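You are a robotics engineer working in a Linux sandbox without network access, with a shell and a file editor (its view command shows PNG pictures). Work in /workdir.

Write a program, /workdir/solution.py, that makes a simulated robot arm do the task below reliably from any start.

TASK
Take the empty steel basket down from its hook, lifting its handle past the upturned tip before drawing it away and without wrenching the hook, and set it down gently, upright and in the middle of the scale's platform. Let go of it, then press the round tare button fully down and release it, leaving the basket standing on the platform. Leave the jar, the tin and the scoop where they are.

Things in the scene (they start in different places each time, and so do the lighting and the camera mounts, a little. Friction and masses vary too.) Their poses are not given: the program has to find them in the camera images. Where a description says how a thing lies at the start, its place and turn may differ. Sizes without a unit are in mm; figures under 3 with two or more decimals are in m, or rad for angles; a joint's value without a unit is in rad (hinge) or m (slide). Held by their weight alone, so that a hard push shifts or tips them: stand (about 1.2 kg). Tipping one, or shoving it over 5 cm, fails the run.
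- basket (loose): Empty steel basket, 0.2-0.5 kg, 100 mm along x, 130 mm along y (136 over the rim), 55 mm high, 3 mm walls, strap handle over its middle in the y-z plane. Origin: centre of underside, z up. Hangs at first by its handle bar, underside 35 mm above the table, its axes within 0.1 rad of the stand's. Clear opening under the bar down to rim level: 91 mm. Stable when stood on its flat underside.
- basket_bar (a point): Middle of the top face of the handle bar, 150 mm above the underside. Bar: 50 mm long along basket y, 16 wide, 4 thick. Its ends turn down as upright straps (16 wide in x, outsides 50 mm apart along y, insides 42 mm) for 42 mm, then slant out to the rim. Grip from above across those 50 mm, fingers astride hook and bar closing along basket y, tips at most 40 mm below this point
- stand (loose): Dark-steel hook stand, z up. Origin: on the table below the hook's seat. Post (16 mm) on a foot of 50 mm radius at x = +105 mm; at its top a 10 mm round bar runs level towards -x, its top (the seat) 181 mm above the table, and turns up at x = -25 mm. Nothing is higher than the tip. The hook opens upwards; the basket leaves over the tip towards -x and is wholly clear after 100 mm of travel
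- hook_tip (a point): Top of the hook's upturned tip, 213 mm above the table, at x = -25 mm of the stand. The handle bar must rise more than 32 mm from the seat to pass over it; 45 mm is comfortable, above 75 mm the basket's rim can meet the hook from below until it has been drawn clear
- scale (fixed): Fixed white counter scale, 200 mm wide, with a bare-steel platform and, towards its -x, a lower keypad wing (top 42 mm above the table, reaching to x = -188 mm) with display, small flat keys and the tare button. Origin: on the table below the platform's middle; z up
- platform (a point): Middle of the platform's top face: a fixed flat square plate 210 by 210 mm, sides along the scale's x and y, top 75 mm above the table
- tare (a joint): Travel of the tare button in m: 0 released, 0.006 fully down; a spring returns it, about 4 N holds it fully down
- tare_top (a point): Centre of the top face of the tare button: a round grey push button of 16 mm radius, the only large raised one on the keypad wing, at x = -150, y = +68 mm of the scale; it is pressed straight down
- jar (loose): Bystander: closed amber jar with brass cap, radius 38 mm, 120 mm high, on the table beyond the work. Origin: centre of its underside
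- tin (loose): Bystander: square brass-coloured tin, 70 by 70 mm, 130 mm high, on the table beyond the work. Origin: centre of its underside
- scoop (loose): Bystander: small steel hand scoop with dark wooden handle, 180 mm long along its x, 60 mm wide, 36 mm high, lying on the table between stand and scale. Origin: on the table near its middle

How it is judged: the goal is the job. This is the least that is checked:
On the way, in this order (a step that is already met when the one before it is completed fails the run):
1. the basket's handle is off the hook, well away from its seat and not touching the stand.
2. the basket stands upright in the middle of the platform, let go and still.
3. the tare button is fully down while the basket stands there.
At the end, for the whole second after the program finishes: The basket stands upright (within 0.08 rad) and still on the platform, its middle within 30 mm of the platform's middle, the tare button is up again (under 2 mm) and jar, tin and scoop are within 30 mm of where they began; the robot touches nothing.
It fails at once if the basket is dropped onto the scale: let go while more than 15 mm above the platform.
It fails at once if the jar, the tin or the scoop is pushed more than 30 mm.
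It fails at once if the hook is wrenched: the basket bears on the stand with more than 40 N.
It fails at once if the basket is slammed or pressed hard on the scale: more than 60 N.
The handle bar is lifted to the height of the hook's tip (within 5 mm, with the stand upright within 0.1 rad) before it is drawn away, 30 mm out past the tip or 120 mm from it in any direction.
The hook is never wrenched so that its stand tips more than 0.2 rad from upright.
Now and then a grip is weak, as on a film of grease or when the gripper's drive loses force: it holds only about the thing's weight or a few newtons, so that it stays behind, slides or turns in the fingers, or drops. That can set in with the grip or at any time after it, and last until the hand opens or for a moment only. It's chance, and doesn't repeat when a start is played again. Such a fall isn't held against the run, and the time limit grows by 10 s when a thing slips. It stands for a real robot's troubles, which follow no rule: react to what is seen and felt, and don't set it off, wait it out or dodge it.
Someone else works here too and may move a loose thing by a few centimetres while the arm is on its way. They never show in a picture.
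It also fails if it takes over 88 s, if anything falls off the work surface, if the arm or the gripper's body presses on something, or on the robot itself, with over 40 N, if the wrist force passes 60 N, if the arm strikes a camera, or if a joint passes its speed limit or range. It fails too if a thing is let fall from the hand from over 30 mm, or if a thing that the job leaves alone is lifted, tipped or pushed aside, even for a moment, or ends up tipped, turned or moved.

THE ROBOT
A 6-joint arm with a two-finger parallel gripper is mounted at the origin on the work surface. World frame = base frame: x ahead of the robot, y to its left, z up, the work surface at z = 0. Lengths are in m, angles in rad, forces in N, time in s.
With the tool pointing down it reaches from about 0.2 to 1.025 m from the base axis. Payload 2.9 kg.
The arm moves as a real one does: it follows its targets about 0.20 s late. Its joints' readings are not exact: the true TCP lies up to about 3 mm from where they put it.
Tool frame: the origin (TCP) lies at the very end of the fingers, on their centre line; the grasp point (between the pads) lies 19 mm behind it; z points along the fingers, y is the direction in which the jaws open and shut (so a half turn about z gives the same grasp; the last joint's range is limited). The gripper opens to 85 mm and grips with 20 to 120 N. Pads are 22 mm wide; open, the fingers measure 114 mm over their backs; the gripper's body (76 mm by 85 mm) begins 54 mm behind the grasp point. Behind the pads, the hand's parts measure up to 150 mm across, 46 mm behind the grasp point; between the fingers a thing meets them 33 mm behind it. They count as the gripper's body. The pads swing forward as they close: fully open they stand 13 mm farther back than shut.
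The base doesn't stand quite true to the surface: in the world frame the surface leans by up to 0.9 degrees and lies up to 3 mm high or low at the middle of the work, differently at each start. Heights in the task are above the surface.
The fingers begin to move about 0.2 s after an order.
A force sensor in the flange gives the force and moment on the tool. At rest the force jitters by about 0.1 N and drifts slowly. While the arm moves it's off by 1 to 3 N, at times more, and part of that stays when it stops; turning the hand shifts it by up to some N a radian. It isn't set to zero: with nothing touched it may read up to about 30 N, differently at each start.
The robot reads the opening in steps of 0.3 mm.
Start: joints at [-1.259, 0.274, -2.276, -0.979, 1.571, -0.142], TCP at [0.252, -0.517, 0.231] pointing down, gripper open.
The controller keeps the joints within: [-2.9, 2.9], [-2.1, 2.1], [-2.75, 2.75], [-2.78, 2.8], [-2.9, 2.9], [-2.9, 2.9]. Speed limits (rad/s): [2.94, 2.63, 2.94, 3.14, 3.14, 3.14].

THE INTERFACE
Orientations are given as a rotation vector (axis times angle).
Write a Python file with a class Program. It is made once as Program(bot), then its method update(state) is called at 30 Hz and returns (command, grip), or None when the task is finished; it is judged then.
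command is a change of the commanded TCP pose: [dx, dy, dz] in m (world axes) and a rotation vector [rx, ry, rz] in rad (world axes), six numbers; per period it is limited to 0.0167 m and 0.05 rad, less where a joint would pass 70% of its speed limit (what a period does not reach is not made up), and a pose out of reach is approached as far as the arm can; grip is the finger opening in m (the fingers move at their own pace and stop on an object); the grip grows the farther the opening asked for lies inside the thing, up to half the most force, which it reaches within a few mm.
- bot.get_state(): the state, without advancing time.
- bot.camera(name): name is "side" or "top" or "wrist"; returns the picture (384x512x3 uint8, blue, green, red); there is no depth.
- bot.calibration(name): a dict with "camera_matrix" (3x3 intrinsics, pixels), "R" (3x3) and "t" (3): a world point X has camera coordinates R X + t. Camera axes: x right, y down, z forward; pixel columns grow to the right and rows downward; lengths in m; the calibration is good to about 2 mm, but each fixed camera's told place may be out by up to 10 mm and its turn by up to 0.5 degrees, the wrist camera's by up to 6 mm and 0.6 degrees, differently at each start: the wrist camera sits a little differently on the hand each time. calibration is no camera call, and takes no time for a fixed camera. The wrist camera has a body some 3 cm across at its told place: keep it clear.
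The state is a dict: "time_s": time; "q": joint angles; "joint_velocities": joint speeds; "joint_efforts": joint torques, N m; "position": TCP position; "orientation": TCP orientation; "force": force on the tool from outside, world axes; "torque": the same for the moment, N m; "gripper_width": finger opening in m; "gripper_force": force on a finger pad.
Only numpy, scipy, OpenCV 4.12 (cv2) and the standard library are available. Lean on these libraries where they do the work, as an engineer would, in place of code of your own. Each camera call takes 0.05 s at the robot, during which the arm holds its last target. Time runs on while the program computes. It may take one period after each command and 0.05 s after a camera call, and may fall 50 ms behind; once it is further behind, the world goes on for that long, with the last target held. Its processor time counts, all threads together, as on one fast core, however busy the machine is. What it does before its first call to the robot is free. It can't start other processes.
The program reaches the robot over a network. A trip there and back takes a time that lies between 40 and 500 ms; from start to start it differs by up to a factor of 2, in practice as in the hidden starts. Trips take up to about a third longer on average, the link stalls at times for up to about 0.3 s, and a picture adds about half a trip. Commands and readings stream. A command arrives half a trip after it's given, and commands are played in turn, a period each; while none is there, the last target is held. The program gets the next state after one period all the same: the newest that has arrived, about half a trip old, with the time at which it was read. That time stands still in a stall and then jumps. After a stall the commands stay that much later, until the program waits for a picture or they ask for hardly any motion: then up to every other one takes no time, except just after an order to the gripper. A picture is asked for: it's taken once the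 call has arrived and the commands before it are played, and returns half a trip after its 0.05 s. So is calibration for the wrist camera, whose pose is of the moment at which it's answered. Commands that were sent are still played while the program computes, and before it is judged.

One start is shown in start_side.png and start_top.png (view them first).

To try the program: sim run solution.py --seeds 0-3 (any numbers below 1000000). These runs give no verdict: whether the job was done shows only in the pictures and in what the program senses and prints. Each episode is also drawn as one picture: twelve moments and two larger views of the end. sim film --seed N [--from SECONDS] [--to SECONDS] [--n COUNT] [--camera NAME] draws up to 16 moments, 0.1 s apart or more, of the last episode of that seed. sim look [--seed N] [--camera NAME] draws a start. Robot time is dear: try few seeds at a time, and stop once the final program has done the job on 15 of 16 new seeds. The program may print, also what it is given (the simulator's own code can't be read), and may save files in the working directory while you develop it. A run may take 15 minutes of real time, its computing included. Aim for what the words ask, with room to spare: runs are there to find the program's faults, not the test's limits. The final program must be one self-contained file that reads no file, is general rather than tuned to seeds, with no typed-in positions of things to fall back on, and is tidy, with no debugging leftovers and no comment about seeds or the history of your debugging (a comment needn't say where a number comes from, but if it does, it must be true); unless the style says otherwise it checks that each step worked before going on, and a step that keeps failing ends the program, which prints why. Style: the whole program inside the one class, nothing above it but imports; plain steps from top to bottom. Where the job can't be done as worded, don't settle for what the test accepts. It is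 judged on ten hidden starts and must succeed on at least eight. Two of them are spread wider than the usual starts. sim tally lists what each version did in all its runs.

View /workdir/start_side.png

View /workdir/start_top.png

```bash
cd /workdir; ls -la; sim --help; sim run --help; sim look --help; sim film --help; nproc; python3 -c "import cv2,scipy,sys;print(cv2.__version__,scipy.__version__,sys.version)"
```

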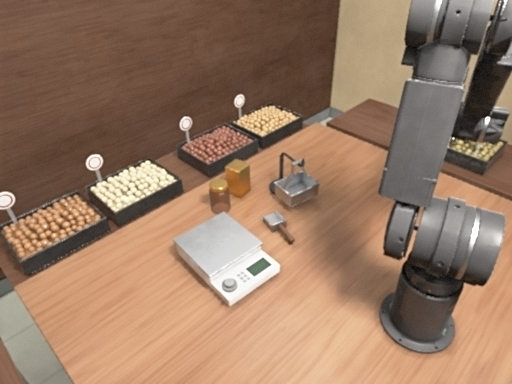

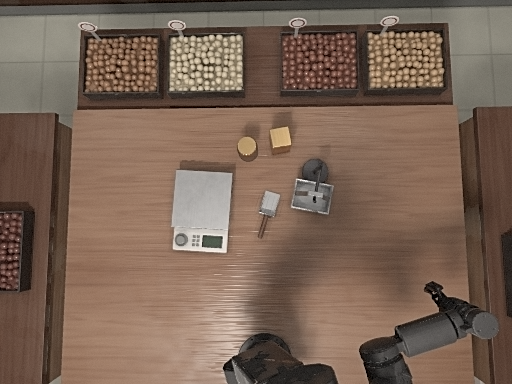

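```text
total 572
drwxr-xr-x  3 agent agent   4096 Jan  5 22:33 .
drwxr-xr-x 23 root  root    4096 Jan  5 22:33 ..
drwxr-xr-x  2 agent agent   4096 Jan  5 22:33 pics
-rw-r--r--  1 agent agent 274649 Jan  1  1970 start_side.png
-rw-r--r--  1 agent agent 292563 Jan  1  1970 start_top.png
usage: sim [-h] {run,look,film,tally} ...

positional arguments:
  {run,look,film,tally}

options:
  -h, --help            show this help message and exit
usage: sim run [-h] [--seeds SEEDS] [--film] program

positional arguments:
  program

options:
  -h, --help     show this help message and exit
  --seeds SEEDS
  --film
usage: sim look [-h] [--seed SEED] [--camera CAMERA]

options:
  -h, --help       show this help message and exit
  --seed SEED
  --camera CAMERA
usage: sim film [-h] [--seed SEED] [--from START] [--to STOP] [--n N]
                [--camera CAMERA]

options:
  -h, --help       show this help message and exit
  --seed SEED
  --from START
  --to STOP
  --n N
  --camera CAMERA
4
4.12.0 1.16.1 3.13.15 (main, Aug  5 2026, 12:25:43) [GCC 15.3.0]
```

```bash
cd /workdir; for s in 0 1 2 3 4 5 6 7; do sim look --seed $s --camera top; done; sim look --seed 0 --camera wrist; sim look --seed 0; ls pics
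cat > probe.py <<'E'
import numpy as np, cv2
class Program:
    def __init__(s,bot):
        s.bot=bot
        np.set_printoptions(precision=4,suppress=True)
        print(bot.get_state())
        for n in ('side','top','wrist'):
            c=bot.calibration(n); print(n,c, -np.array(c['R']).T@np.array(c['t']), bot.get_state()['time_s'])
            cv2.imwrite(f'probe_{n}.png',bot.camera(n)); print(bot.get_state()['time_s'])
    def update(s,st): return None
E
sim run probe.py --seeds 0
```

```text
picture: /workdir/pics/look_1.png
picture: /workdir/pics/look_2.png
picture: /workdir/pics/look_3.png
picture: /workdir/pics/look_4.png
picture: /workdir/pics/look_5.png
picture: /workdir/pics/look_6.png
picture: /workdir/pics/look_7.png
picture: /workdir/pics/look_8.png
picture: /workdir/pics/look_9.png
picture: /workdir/pics/look_10.png
look_1.png
look_10.png
look_2.png
look_3.png
look_4.png
look_5.png
look_6.png
look_7.png
look_8.png
look_9.png
seed 0: ran (1.93 s)
  peaks (forces smoothed over 0.04 s; joint_speed as a share of its limit): {'wrist_N': 0.03, 'joint_speed': 0.0}
  printed:
    {'time_s': 0.0, 'q': array([-1.2593,  0.2743, -2.2762, -0.9785,  1.5708, -0.1423]), 'joint_velocities': array([ 0.0004, -0.0003, -0.0011, -0.0004, -0.0008,  0.    ]), 'joint_efforts': array([ -0.2051, -49.4216,  20.2484,  -6.3648,   0.0004,   0.0034]), 'position': array([ 0.2519, -0.5164,  0.2308]), 'orientation': array([-2.6636,  1.6643,  0.0015]), 'force': array([  5.2257,   9.9889, -16.728 ]), 'torque': array([ 0.3106, -0.0178,  0.0869]), 'gripper_force': 0.0, 'gripper_width': 0.08533}
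    side {'camera_matrix': array([[392.535 ,   0.    , 262.4898],
           [  0.    , 392.535 , 190.5276],
           [  0.    ,   0.    ,   1.    ]]), 'R': array([[-0.6854, -0.7281,  0.0088],
           [-0.4383,  0.4029, -0.8035],
           [ 0.5815, -0.5545, -0.5953]]), 't': array([0.4255, 0.3874, 1.0617])} [-0.1559  0.7425  0.9395] 0.0
    0.1417
    top {'camera_matrix': array([[384.6531,   0.    , 256.3656],
           [  0.    , 384.6531, 188.6085],
           [  0.    ,   0.    ,   1.    ]]), 'R': array([[-0.0102, -0.9999, -0.0072],
           [-0.9917,  0.011 , -0.1279],
           [ 0.128 ,  0.0059, -0.9918]]), 't': array([-0.0033,  0.6476,  1.3927])} [ 0.4639 -0.0187  1.464 ] 0.1417
    0.325
    wrist {'camera_matrix': array([[298.8587,   0.    , 253.3361],
           [  0.    , 298.8587, 191.8718],
           [  0.    ,   0.    ,   1.    ]]), 'R': array([[-0.8989, -0.4382,  0.0005],
           [-0.4166,  0.855 ,  0.3091],
           [-0.1359,  0.2776, -0.951 ]]), 't': array([0.0127, 0.5072, 0.5574])} [ 0.2985 -0.5827  0.3733] 0.4083
    0.5917
1 run
```

```bash
cd /workdir; python3 -c "
import cv2,numpy as np
im=[cv2.imread(f'pics/look_{i}.png') for i in range(1,11)]
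print([i.shape for i in im])
cv2.imwrite('m.png',np.vstack([np.hstack(im[i:i+3]) for i in (0,3,6)]))
cv2.imwrite('z.png',np.hstack([cv2.resize(cv2.imread('start_top.png')[110:270,160:350],None,fx=5,fy=5,interpolation=cv2.INTER_CUBIC),cv2.resize(cv2.imread('start_side.png')[145:305,160:350],None,fx=5,fy=5,interpolation=cv2.INTER_CUBIC)]))"
```

View /workdir/m.png

View /workdir/z.png

```text
[(384, 512, 3), (384, 512, 3), (384, 512, 3), (384, 512, 3), (384, 512, 3), (384, 512, 3), (384, 512, 3), (384, 512, 3), (384, 512, 3), (384, 512, 3)]
```

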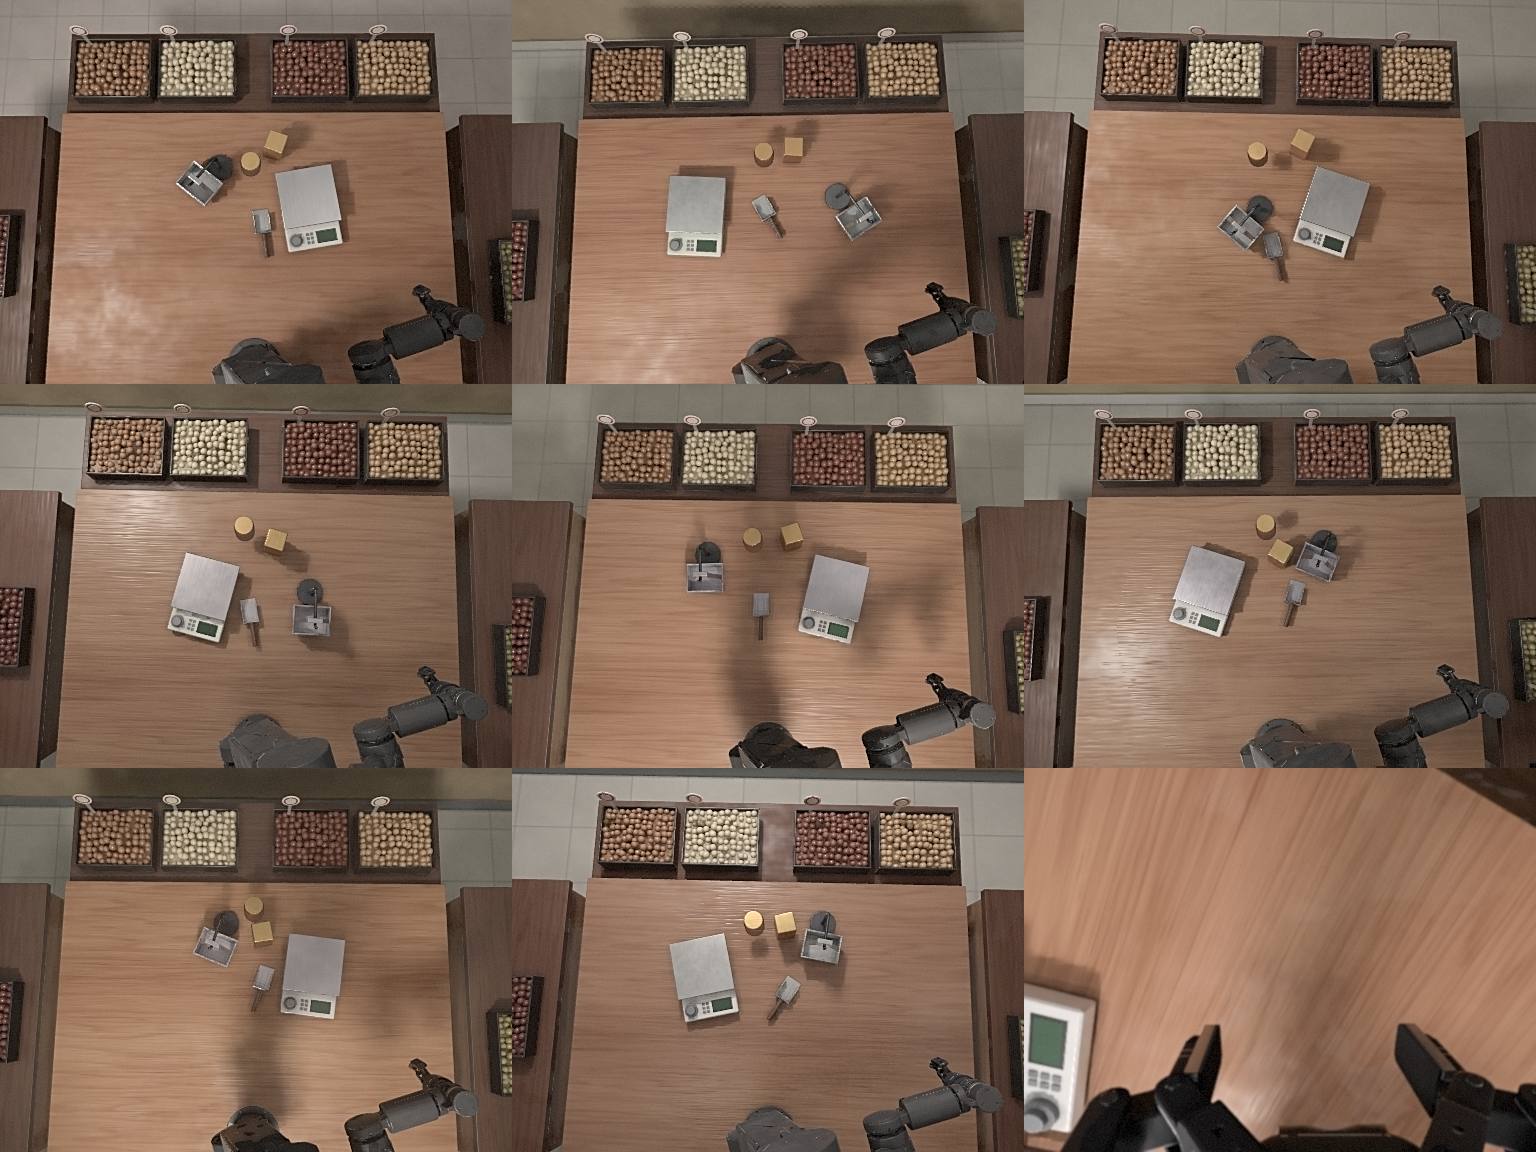

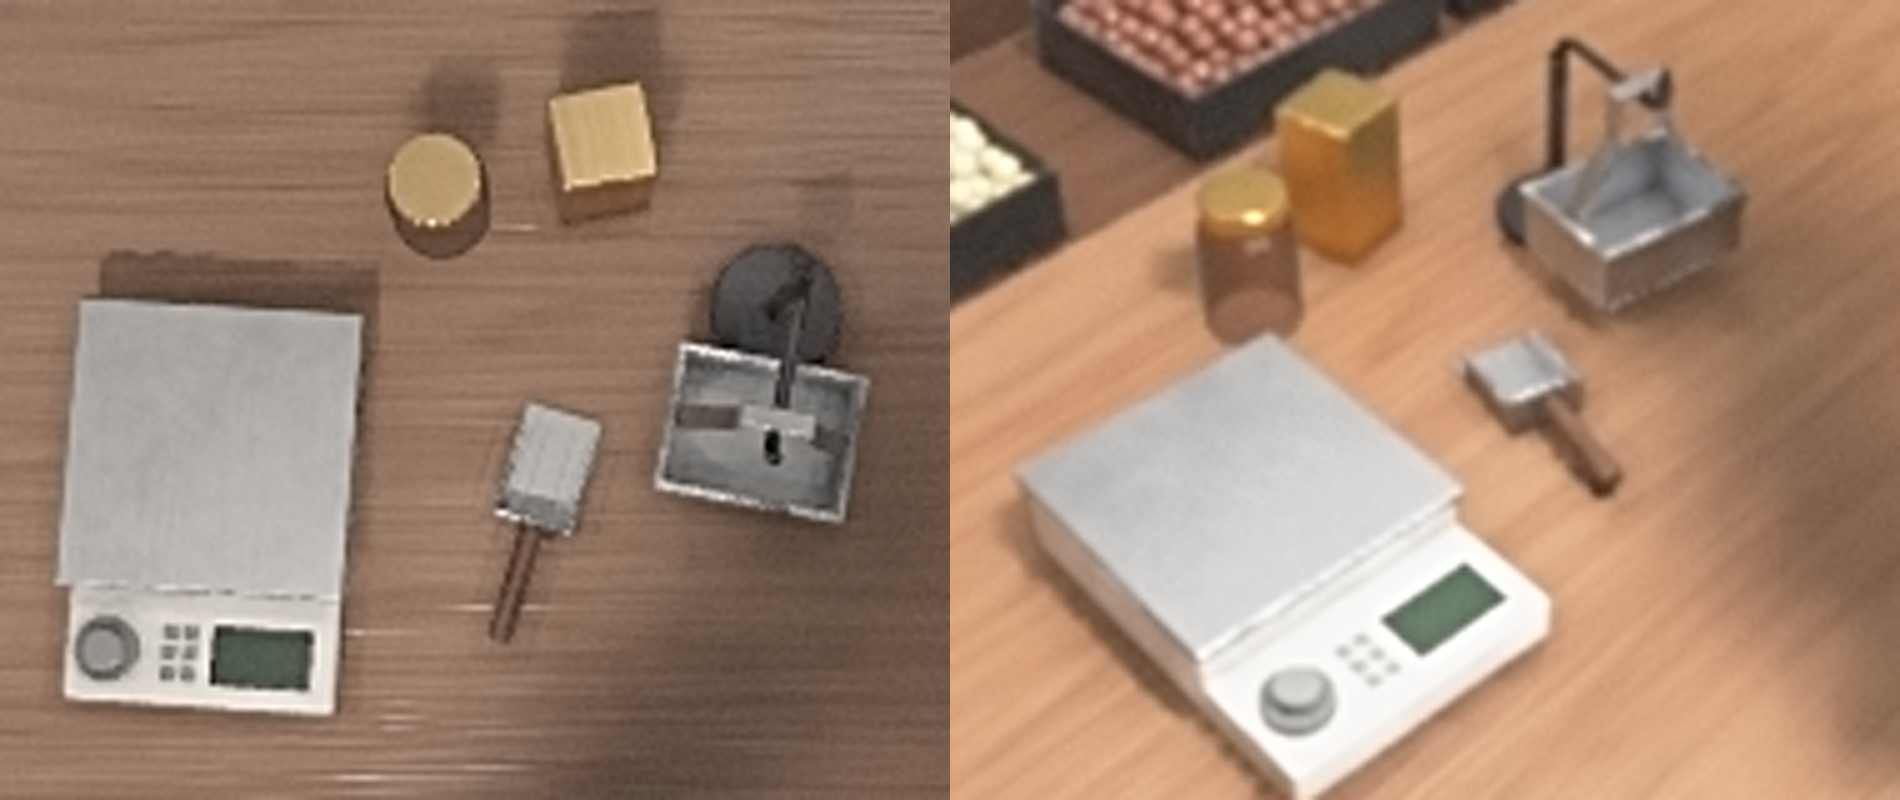

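```bash
cd /workdir; mkdir -p data; cat > probe.py <<'E'
import numpy as np, cv2, pickle, time
from scipy.spatial.transform import Rotation as Rot
def project(c,P):
    q=(np.asarray(P)@c['R'].T+c['t'])@c['camera_matrix'].T
    return q[...,:2]/q[...,2:]
def coarse(img,c):
    f=img.astype(np.float32)+4
    warm=(f[...,2]-f[...,0])/f.sum(2)
    xs,ys=np.arange(.15,1.0,.004),np.arange(-.65,.65,.004)
    X,Y=np.meshgrid(xs,ys,indexing='ij')
    uv=project(c,np.dstack([X,Y,0*X+.08])).astype(np.float32)
    w=cv2.remap(warm,uv,None,cv2.INTER_LINEAR)
    g=np.clip(2*(0.8-w/np.median(w)),0,1).astype(np.float32)
    out=[]
    for name,n,shape in (('scale',62,lambda a,b:(abs(b)<.103)&(a<.105)&(a>-.185)),('basket',46,lambda a,b:((abs(a)<.053)&(abs(b)<.068))|(np.hypot(a-.1,b)<.047))):
        A,B=np.mgrid[-n:n+1,-n:n+1]*.004
        best=(-9,)
        for yaw in np.arange(-1.5,1.5,.06):
            m=shape(A*np.cos(yaw)+B*np.sin(yaw),B*np.cos(yaw)-A*np.sin(yaw)).astype(np.float32)
            ring=cv2.dilate(m,np.ones((9,9)))-m
            r=cv2.filter2D(g,-1,m/m.sum()-ring/ring.sum())
            i,j=np.unravel_index(r.argmax(),r.shape)
            best=max(best,(r[i,j],xs[i],ys[j],yaw))
        out.append(best)
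        _,x,y,yaw=best
        g[shape((X-x)*np.cos(yaw)+(Y-y)*np.sin(yaw),(Y-y)*np.cos(yaw)-(X-x)*np.sin(yaw))]=0
    return np.array(out)
def down(yaw): return Rot.from_euler('z',yaw)*Rot.from_euler('x',np.pi)
class Program:
    def __init__(s,bot):
        s.bot=bot; s.g=s.run(); s.rec=[]
        np.set_printoptions(precision=4,suppress=True,linewidth=150)
    def update(s,st):
        s.st=st
        return next(s.g,None)
    def shot(s,n,tag):
        im=s.bot.camera(n); c=s.bot.calibration(n)
        s.rec.append((tag,im,c,s.bot.get_state())); return im,c
    def move(s,p,yaw):
        d=np.array(p)-s.st['position']; r=(down(yaw)*Rot.from_rotvec(s.st['orientation']).inv()).as_rotvec()
        n=int(30*max(np.linalg.norm(d)/.25,np.linalg.norm(r)/.8,.5))
        for k in np.diff((1-np.cos(np.linspace(0,np.pi,n+1)))/2): yield np.r_[d,r]*k,.085
        t=s.st['time_s']
        for k in range(30):
            yield np.zeros(6),.085
            if k%6==5: print(' ',round(s.st['time_s']-t,2),1000*(s.st['position']-p),s.st['force'])
    def run(s):
        sc,b=coarse(*s.shot('top','top')); s.shot('side','side'); print(sc,b)
        def at(o,dx,z): return [o[1]+dx*np.cos(o[3]),o[2]+dx*np.sin(o[3]),z]
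        yield from s.move(s.st['position']+[0,0,.08],-1.1)
        for k,dy in enumerate((-.8,0,.8)):
            p=np.array(at(sc,-.04,.28))-.02*np.array([np.cos(sc[3]+dy),np.sin(sc[3]+dy),0])
            yield from s.move(p,sc[3]+dy); s.shot('wrist',f'scale{k}')
        yield from s.move(at(b,0,.32),b[3]); s.shot('wrist','b0')
        yield from s.move(at(b,0,.25),b[3]); s.shot('wrist','b1'); s.shot('top','top1'); s.shot('side','side1')
        pickle.dump((sc,b,s.rec),open(f'data/p_{int(sc[1]*1000)}_{int(sc[2]*1000)}.pkl','wb'))
E
cat > t.py <<'E'
from probe import *
c=dict(camera_matrix=np.array([[384.65,0,256.4],[0,384.65,188.6],[0,0,1]]),R=np.array([[-0.0102,-0.9999,-0.0072],[-0.9917,0.011,-0.1279],[0.128,0.0059,-0.9918]]),t=np.array([-0.0033,0.6476,1.3927]))
np.set_printoptions(precision=3,suppress=True)
for i in range(1,9):
    t=time.process_time();print(coarse(cv2.imread(f'pics/look_{i}.png'),c).ravel(),time.process_time()-t)
E
python3 t.py && sim run probe.py --seeds 0-2
```

```text
[ 0.913  0.614 -0.194  0.12   0.806  0.662  0.202 -0.84 ] 0.3606417529999999
[ 0.924  0.59   0.254 -0.06   0.817  0.534 -0.33   0.72 ] 0.2823191220000001
[ 0.935  0.594 -0.206 -0.36   0.86   0.502  0.138 -0.78 ] 0.28523279999999995
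[ 0.909  0.598  0.178 -0.24   0.853  0.47  -0.202 -0.06 ] 0.2906362379999998
[ 0.94   0.586 -0.254 -0.24   0.791  0.626  0.222 -0.06 ] 0.276977703
[ 0.88   0.618  0.25  -0.3    0.764  0.678 -0.142 -0.36 ] 0.27873416299999976
[ 0.912  0.614 -0.214 -0.12   0.781  0.682  0.142 -0.42 ] 0.27598506400000034
[ 0.919  0.61   0.234  0.18   0.794  0.678 -0.202 -0.18 ] 0.2769495329999998
seed 0: ran (16.68 s, 0.33 s of it while the program computed)
  peaks (forces smoothed over 0.04 s; joint_speed as a share of its limit): {'wrist_N': 1.52, 'joint_speed': 0.55}
  printed:
    [ 0.9126  0.614  -0.194   0.12  ] [ 0.8052  0.662   0.202  -0.84  ]
      0.2 [ 0.27   -0.809  -9.1895] [  4.9268  10.0733 -16.4801]
      0.4 [-0.1486  0.4502 -2.3694] [  5.0165  10.0273 -17.2076]
      0.6 [-0.0938  0.2941 -2.1346] [  5.5429  10.3308 -17.4254]
      0.8 [ 0.051  -0.1439 -0.437 ] [  5.5396  10.4282 -17.1197]
      1.0 [ 0.0868 -0.2664  0.3796] [  5.0488  10.4892 -17.7369]
      0.2 [-5.2318 -2.6559  2.3928] [  0.8686  10.3357 -16.7187]
      0.4 [-1.4649 -0.597   0.2591] [  0.6507   9.511  -16.9483]
      0.6 [-0.615  -0.5541  0.3286] [  0.7329   9.9575 -16.6317]
      0.8 [-0.2018 -0.2586  0.1387] [  0.5689   9.4848 -16.4672]
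      1.0 [-0.0502 -0.094   0.0687] [  0.655    9.926  -16.9048]
      0.2 [1.6644 4.2904 0.1101] [ -4.8001   5.5683 -16.7609]
      0.4 [1.0662 2.5185 0.1137] [ -5.1029   5.8973 -17.0265]
      0.6 [0.3995 0.6443 0.1162] [ -5.1186   5.8633 -16.9243]
      0.8 [0.1845 0.0515 0.1178] [ -4.8778   6.0453 -16.7928]
      1.0 [ 0.1526 -0.0414  0.1184] [ -5.0298   5.9234 -16.7578]
      0.2 [ 0.7789 -0.0677  1.1116] [ -6.494   -1.9621 -17.2047]
      0.4 [ 0.4044 -0.1177  0.4331] [ -6.2668  -1.7636 -17.0085]
      0.6 [0.1035 0.0476 0.067 ] [ -6.2674  -2.2778 -16.9393]
      0.8 [-0.0152  0.1151 -0.0761] [ -5.9265  -2.0953 -16.536 ]
      1.0 [-0.0646  0.1421 -0.1336] [ -6.1404  -2.2912 -16.6406]
      0.2 [ 0.4565 -6.6128  0.2459] [  2.5207  10.0038 -17.0945]
      0.4 [ 0.1744 -2.3397  0.0452] [  2.3582  10.1111 -16.7619]
      0.6 [ 0.0393 -0.8748  0.1835] [  2.5416   9.9173 -16.8321]
      0.8 [-0.0097 -0.325   0.0444] [  2.6258   9.9092 -16.6143]
      1.0 [-0.0189 -0.1676  0.023 ] [  2.6159  10.0125 -16.7781]
      0.2 [1.2178 0.0796 7.9966] [  2.1417   9.8051 -17.1718]
      0.4 [1.1047 0.0659 1.5365] [  2.3256  10.4414 -16.3847]
      0.6 [ 0.6931 -0.0092  1.1447] [  2.4568  10.2995 -16.4448]
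      0.8 [ 0.3093 -0.0788  0.7532] [  2.5172  10.4688 -16.2868]
      1.0 [0.0442 0.4024 0.634 ] [  2.617   10.1597 -16.6681]
seed 1: ran (18.89 s, 0.33 s of it while the program computed)
  peaks (forces smoothed over 0.04 s; joint_speed as a share of its limit): {'wrist_N': 1.47, 'joint_speed': 0.4}
  printed:
    [ 0.9126  0.582   0.278  -0.06  ] [ 0.8011  0.522  -0.31    0.72  ]
      0.2 [  0.5613  -1.717  -12.5131] [ 2.0454 -9.2739 -3.7404]
      0.4 [ 0.1704 -0.5271 -1.9169] [ 1.7427 -8.8046 -4.3557]
      0.6 [-0.1124  0.3427 -2.7283] [ 1.5463 -9.4716 -4.6245]
      0.8 [ 0.1036 -0.3155 -0.0783] [ 1.6777 -9.1046 -4.151 ]
      1.0 [ 0.0862 -0.2701  0.2843] [ 1.519  -9.6986 -4.5797]
      0.2 [-1.552  -3.819   0.4683] [ 2.6598 -8.2323 -4.4418]
      0.41 [-0.4657 -0.8926  0.3471] [ 2.4928 -8.6665 -4.4216]
      0.6 [-0.1005 -0.4403  0.4742] [ 2.2964 -8.2429 -4.1399]
      0.81 [-0.0282 -0.1623  0.215 ] [ 1.9058 -8.3274 -4.2239]
      1.0 [-0.0184 -0.0553  0.179 ] [ 2.2854 -8.2642 -4.3563]
      0.2 [ 0.4607  5.0566 -3.9954] [ 4.8997 -3.0418 -4.56  ]
      0.4 [ 0.183   3.287  -2.9668] [ 4.2712 -3.4285 -4.5915]
      0.6 [-0.0583  0.9251 -0.7162] [ 3.9609 -3.286  -4.5239]
      0.8 [ 0.1506  0.195  -0.082 ] [ 4.0693 -2.9369 -4.276 ]
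      1.0 [ 0.068   0.0335 -0.0937] [ 3.7504 -2.8457 -4.5295]
      0.2 [-0.2327  0.5556  0.0942] [ 1.8231  1.2394 -4.3278]
      0.4 [-0.0204 -0.0276  0.1039] [ 1.511   1.2375 -4.4969]
      0.61 [-0.0275 -0.03    0.095 ] [ 1.7398  1.3392 -4.1735]
      0.81 [-0.0345 -0.0323  0.0859] [ 1.648   1.3172 -4.1752]
      1.0 [-0.0336 -0.0359  0.0815] [ 2.0411  1.2159 -4.2803]
      0.2 [-0.3718  5.1409  0.7337] [ 1.5246  0.8766 -4.3384]
      0.39 [-0.2953  1.435  -0.1809] [ 1.5433  1.478  -4.109 ]
      0.59 [0.0397 0.7094 0.2824] [ 1.1506  1.5075 -4.4609]
      0.79 [0.0205 0.2453 0.0347] [ 1.4185  1.4452 -4.3302]
      0.99 [-0.0057  0.0483  0.0023] [ 1.4765  1.2413 -4.1736]
      0.21 [ 1.191  -0.9765 10.0556] [ 1.3696  0.7636 -4.4598]
      0.41 [ 1.1159 -0.9129  1.6339] [ 1.8414  0.9936 -3.509 ]
      0.6 [ 0.6868 -0.5678  1.2871] [ 1.5223  0.8503 -4.06  ]
      0.8 [ 0.2912 -0.2576  0.8565] [ 1.5657  0.8177 -4.3714]
      1.0 [ 0.1731 -0.1608  0.7263] [ 1.5127  0.7081 -3.9612]
seed 2: ran (15.55 s, 0.33 s of it while the program computed)
  peaks (forces smoothed over 0.04 s; joint_speed as a share of its limit): {'wrist_N': 1.7, 'joint_speed': 0.59}
  printed:
    [ 0.9064  0.602  -0.206  -0.3   ] [ 0.8536  0.502   0.134  -0.72  ]
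      0.2 [ 0.6941 -2.1505 -5.8608] [ -0.0938  -4.3809 -13.2834]
      0.4 [-0.0347  0.099  -2.5961] [ -0.1021  -3.85   -14.9208]
      0.6 [-0.0168  0.0503 -1.9652] [ -0.512   -4.0103 -14.5921]
      0.8 [ 0.0967 -0.3032  0.1466] [ -0.6883  -3.9711 -14.9805]
      1.0 [ 0.0827 -0.2692  0.2869] [ -0.4914  -3.8698 -14.6804]
      0.2 [-4.1572 -2.0043  2.1497] [  0.1745  -3.8678 -14.0226]
      0.4 [-1.3427 -0.5773  0.3055] [ -0.4696  -3.6568 -14.3971]
      0.6 [-0.5157 -0.5086  0.4173] [ -0.1935  -3.3756 -13.8223]
      0.8 [-0.164  -0.2027  0.211 ] [ -0.134   -3.7643 -13.69  ]
      1.0 [-0.0271 -0.0615  0.165 ] [ -0.2341  -4.0416 -14.0755]
      0.2 [ 5.1501  2.247  -1.4639] [  0.3549  -2.4122 -14.3073]
      0.4 [ 2.4706  1.3494 -1.7572] [ -0.2104  -1.5966 -14.3867]
      0.6 [ 0.7806  0.2874 -0.0191] [ -0.3624  -1.8923 -14.5875]
      0.8 [ 0.2988 -0.0532  0.0593] [  0.2032  -1.8652 -14.3709]
      1.0 [ 0.1161 -0.0422 -0.0176] [  0.1614  -1.9144 -14.4864]
      0.2 [-2.7652  1.8102  3.4894] [ -0.9691  -0.6072 -14.3966]
      0.4 [-0.8101  0.4816  2.3333] [ -1.4083  -0.0981 -14.2089]
      0.6 [-0.2254  0.1485  0.3524] [ -1.1835  -0.6121 -14.4295]
      0.8 [-0.1095  0.086   0.196 ] [ -1.6735  -0.4325 -13.9626]
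      1.0 [-0.0597  0.0576  0.1059] [ -1.0632  -0.5927 -14.3134]
      0.2 [ 1.172  -7.1906 -5.8891] [ -0.2398  -2.94   -13.984 ]
      0.4 [ 0.2335 -2.5763 -3.5711] [ -0.4998  -3.4503 -14.6099]
      0.6 [ 0.1602 -1.0316 -0.6628] [  0.0071  -2.9908 -14.9191]
      0.8 [ 0.0032 -0.3543 -0.3303] [  0.1233  -2.9578 -14.5177]
      1.0 [-0.0078 -0.142  -0.1774] [ -0.0421  -3.2517 -14.4799]
      0.2 [ 1.8364  0.2267 10.8301] [ -0.1512  -2.7654 -15.3773]
      0.4 [2.1262 0.2643 5.1141] [  0.3379  -3.0642 -13.8478]
      0.6 [0.9156 0.1367 2.5388] [ -0.1055  -2.6408 -14.1814]
      0.8 [0.331  0.0762 0.7807] [ -0.1024  -2.7005 -13.8691]
      1.0 [0.1286 0.0569 0.3321] [ -0.238   -2.8224 -13.9911]
seed 0 drawn, picture: /workdir/pics/film_4_0.png
seed 1 drawn, picture: /workdir/pics/film_4_1.png
seed 2 drawn, picture: /workdir/pics/film_4_2.png
3 run
```

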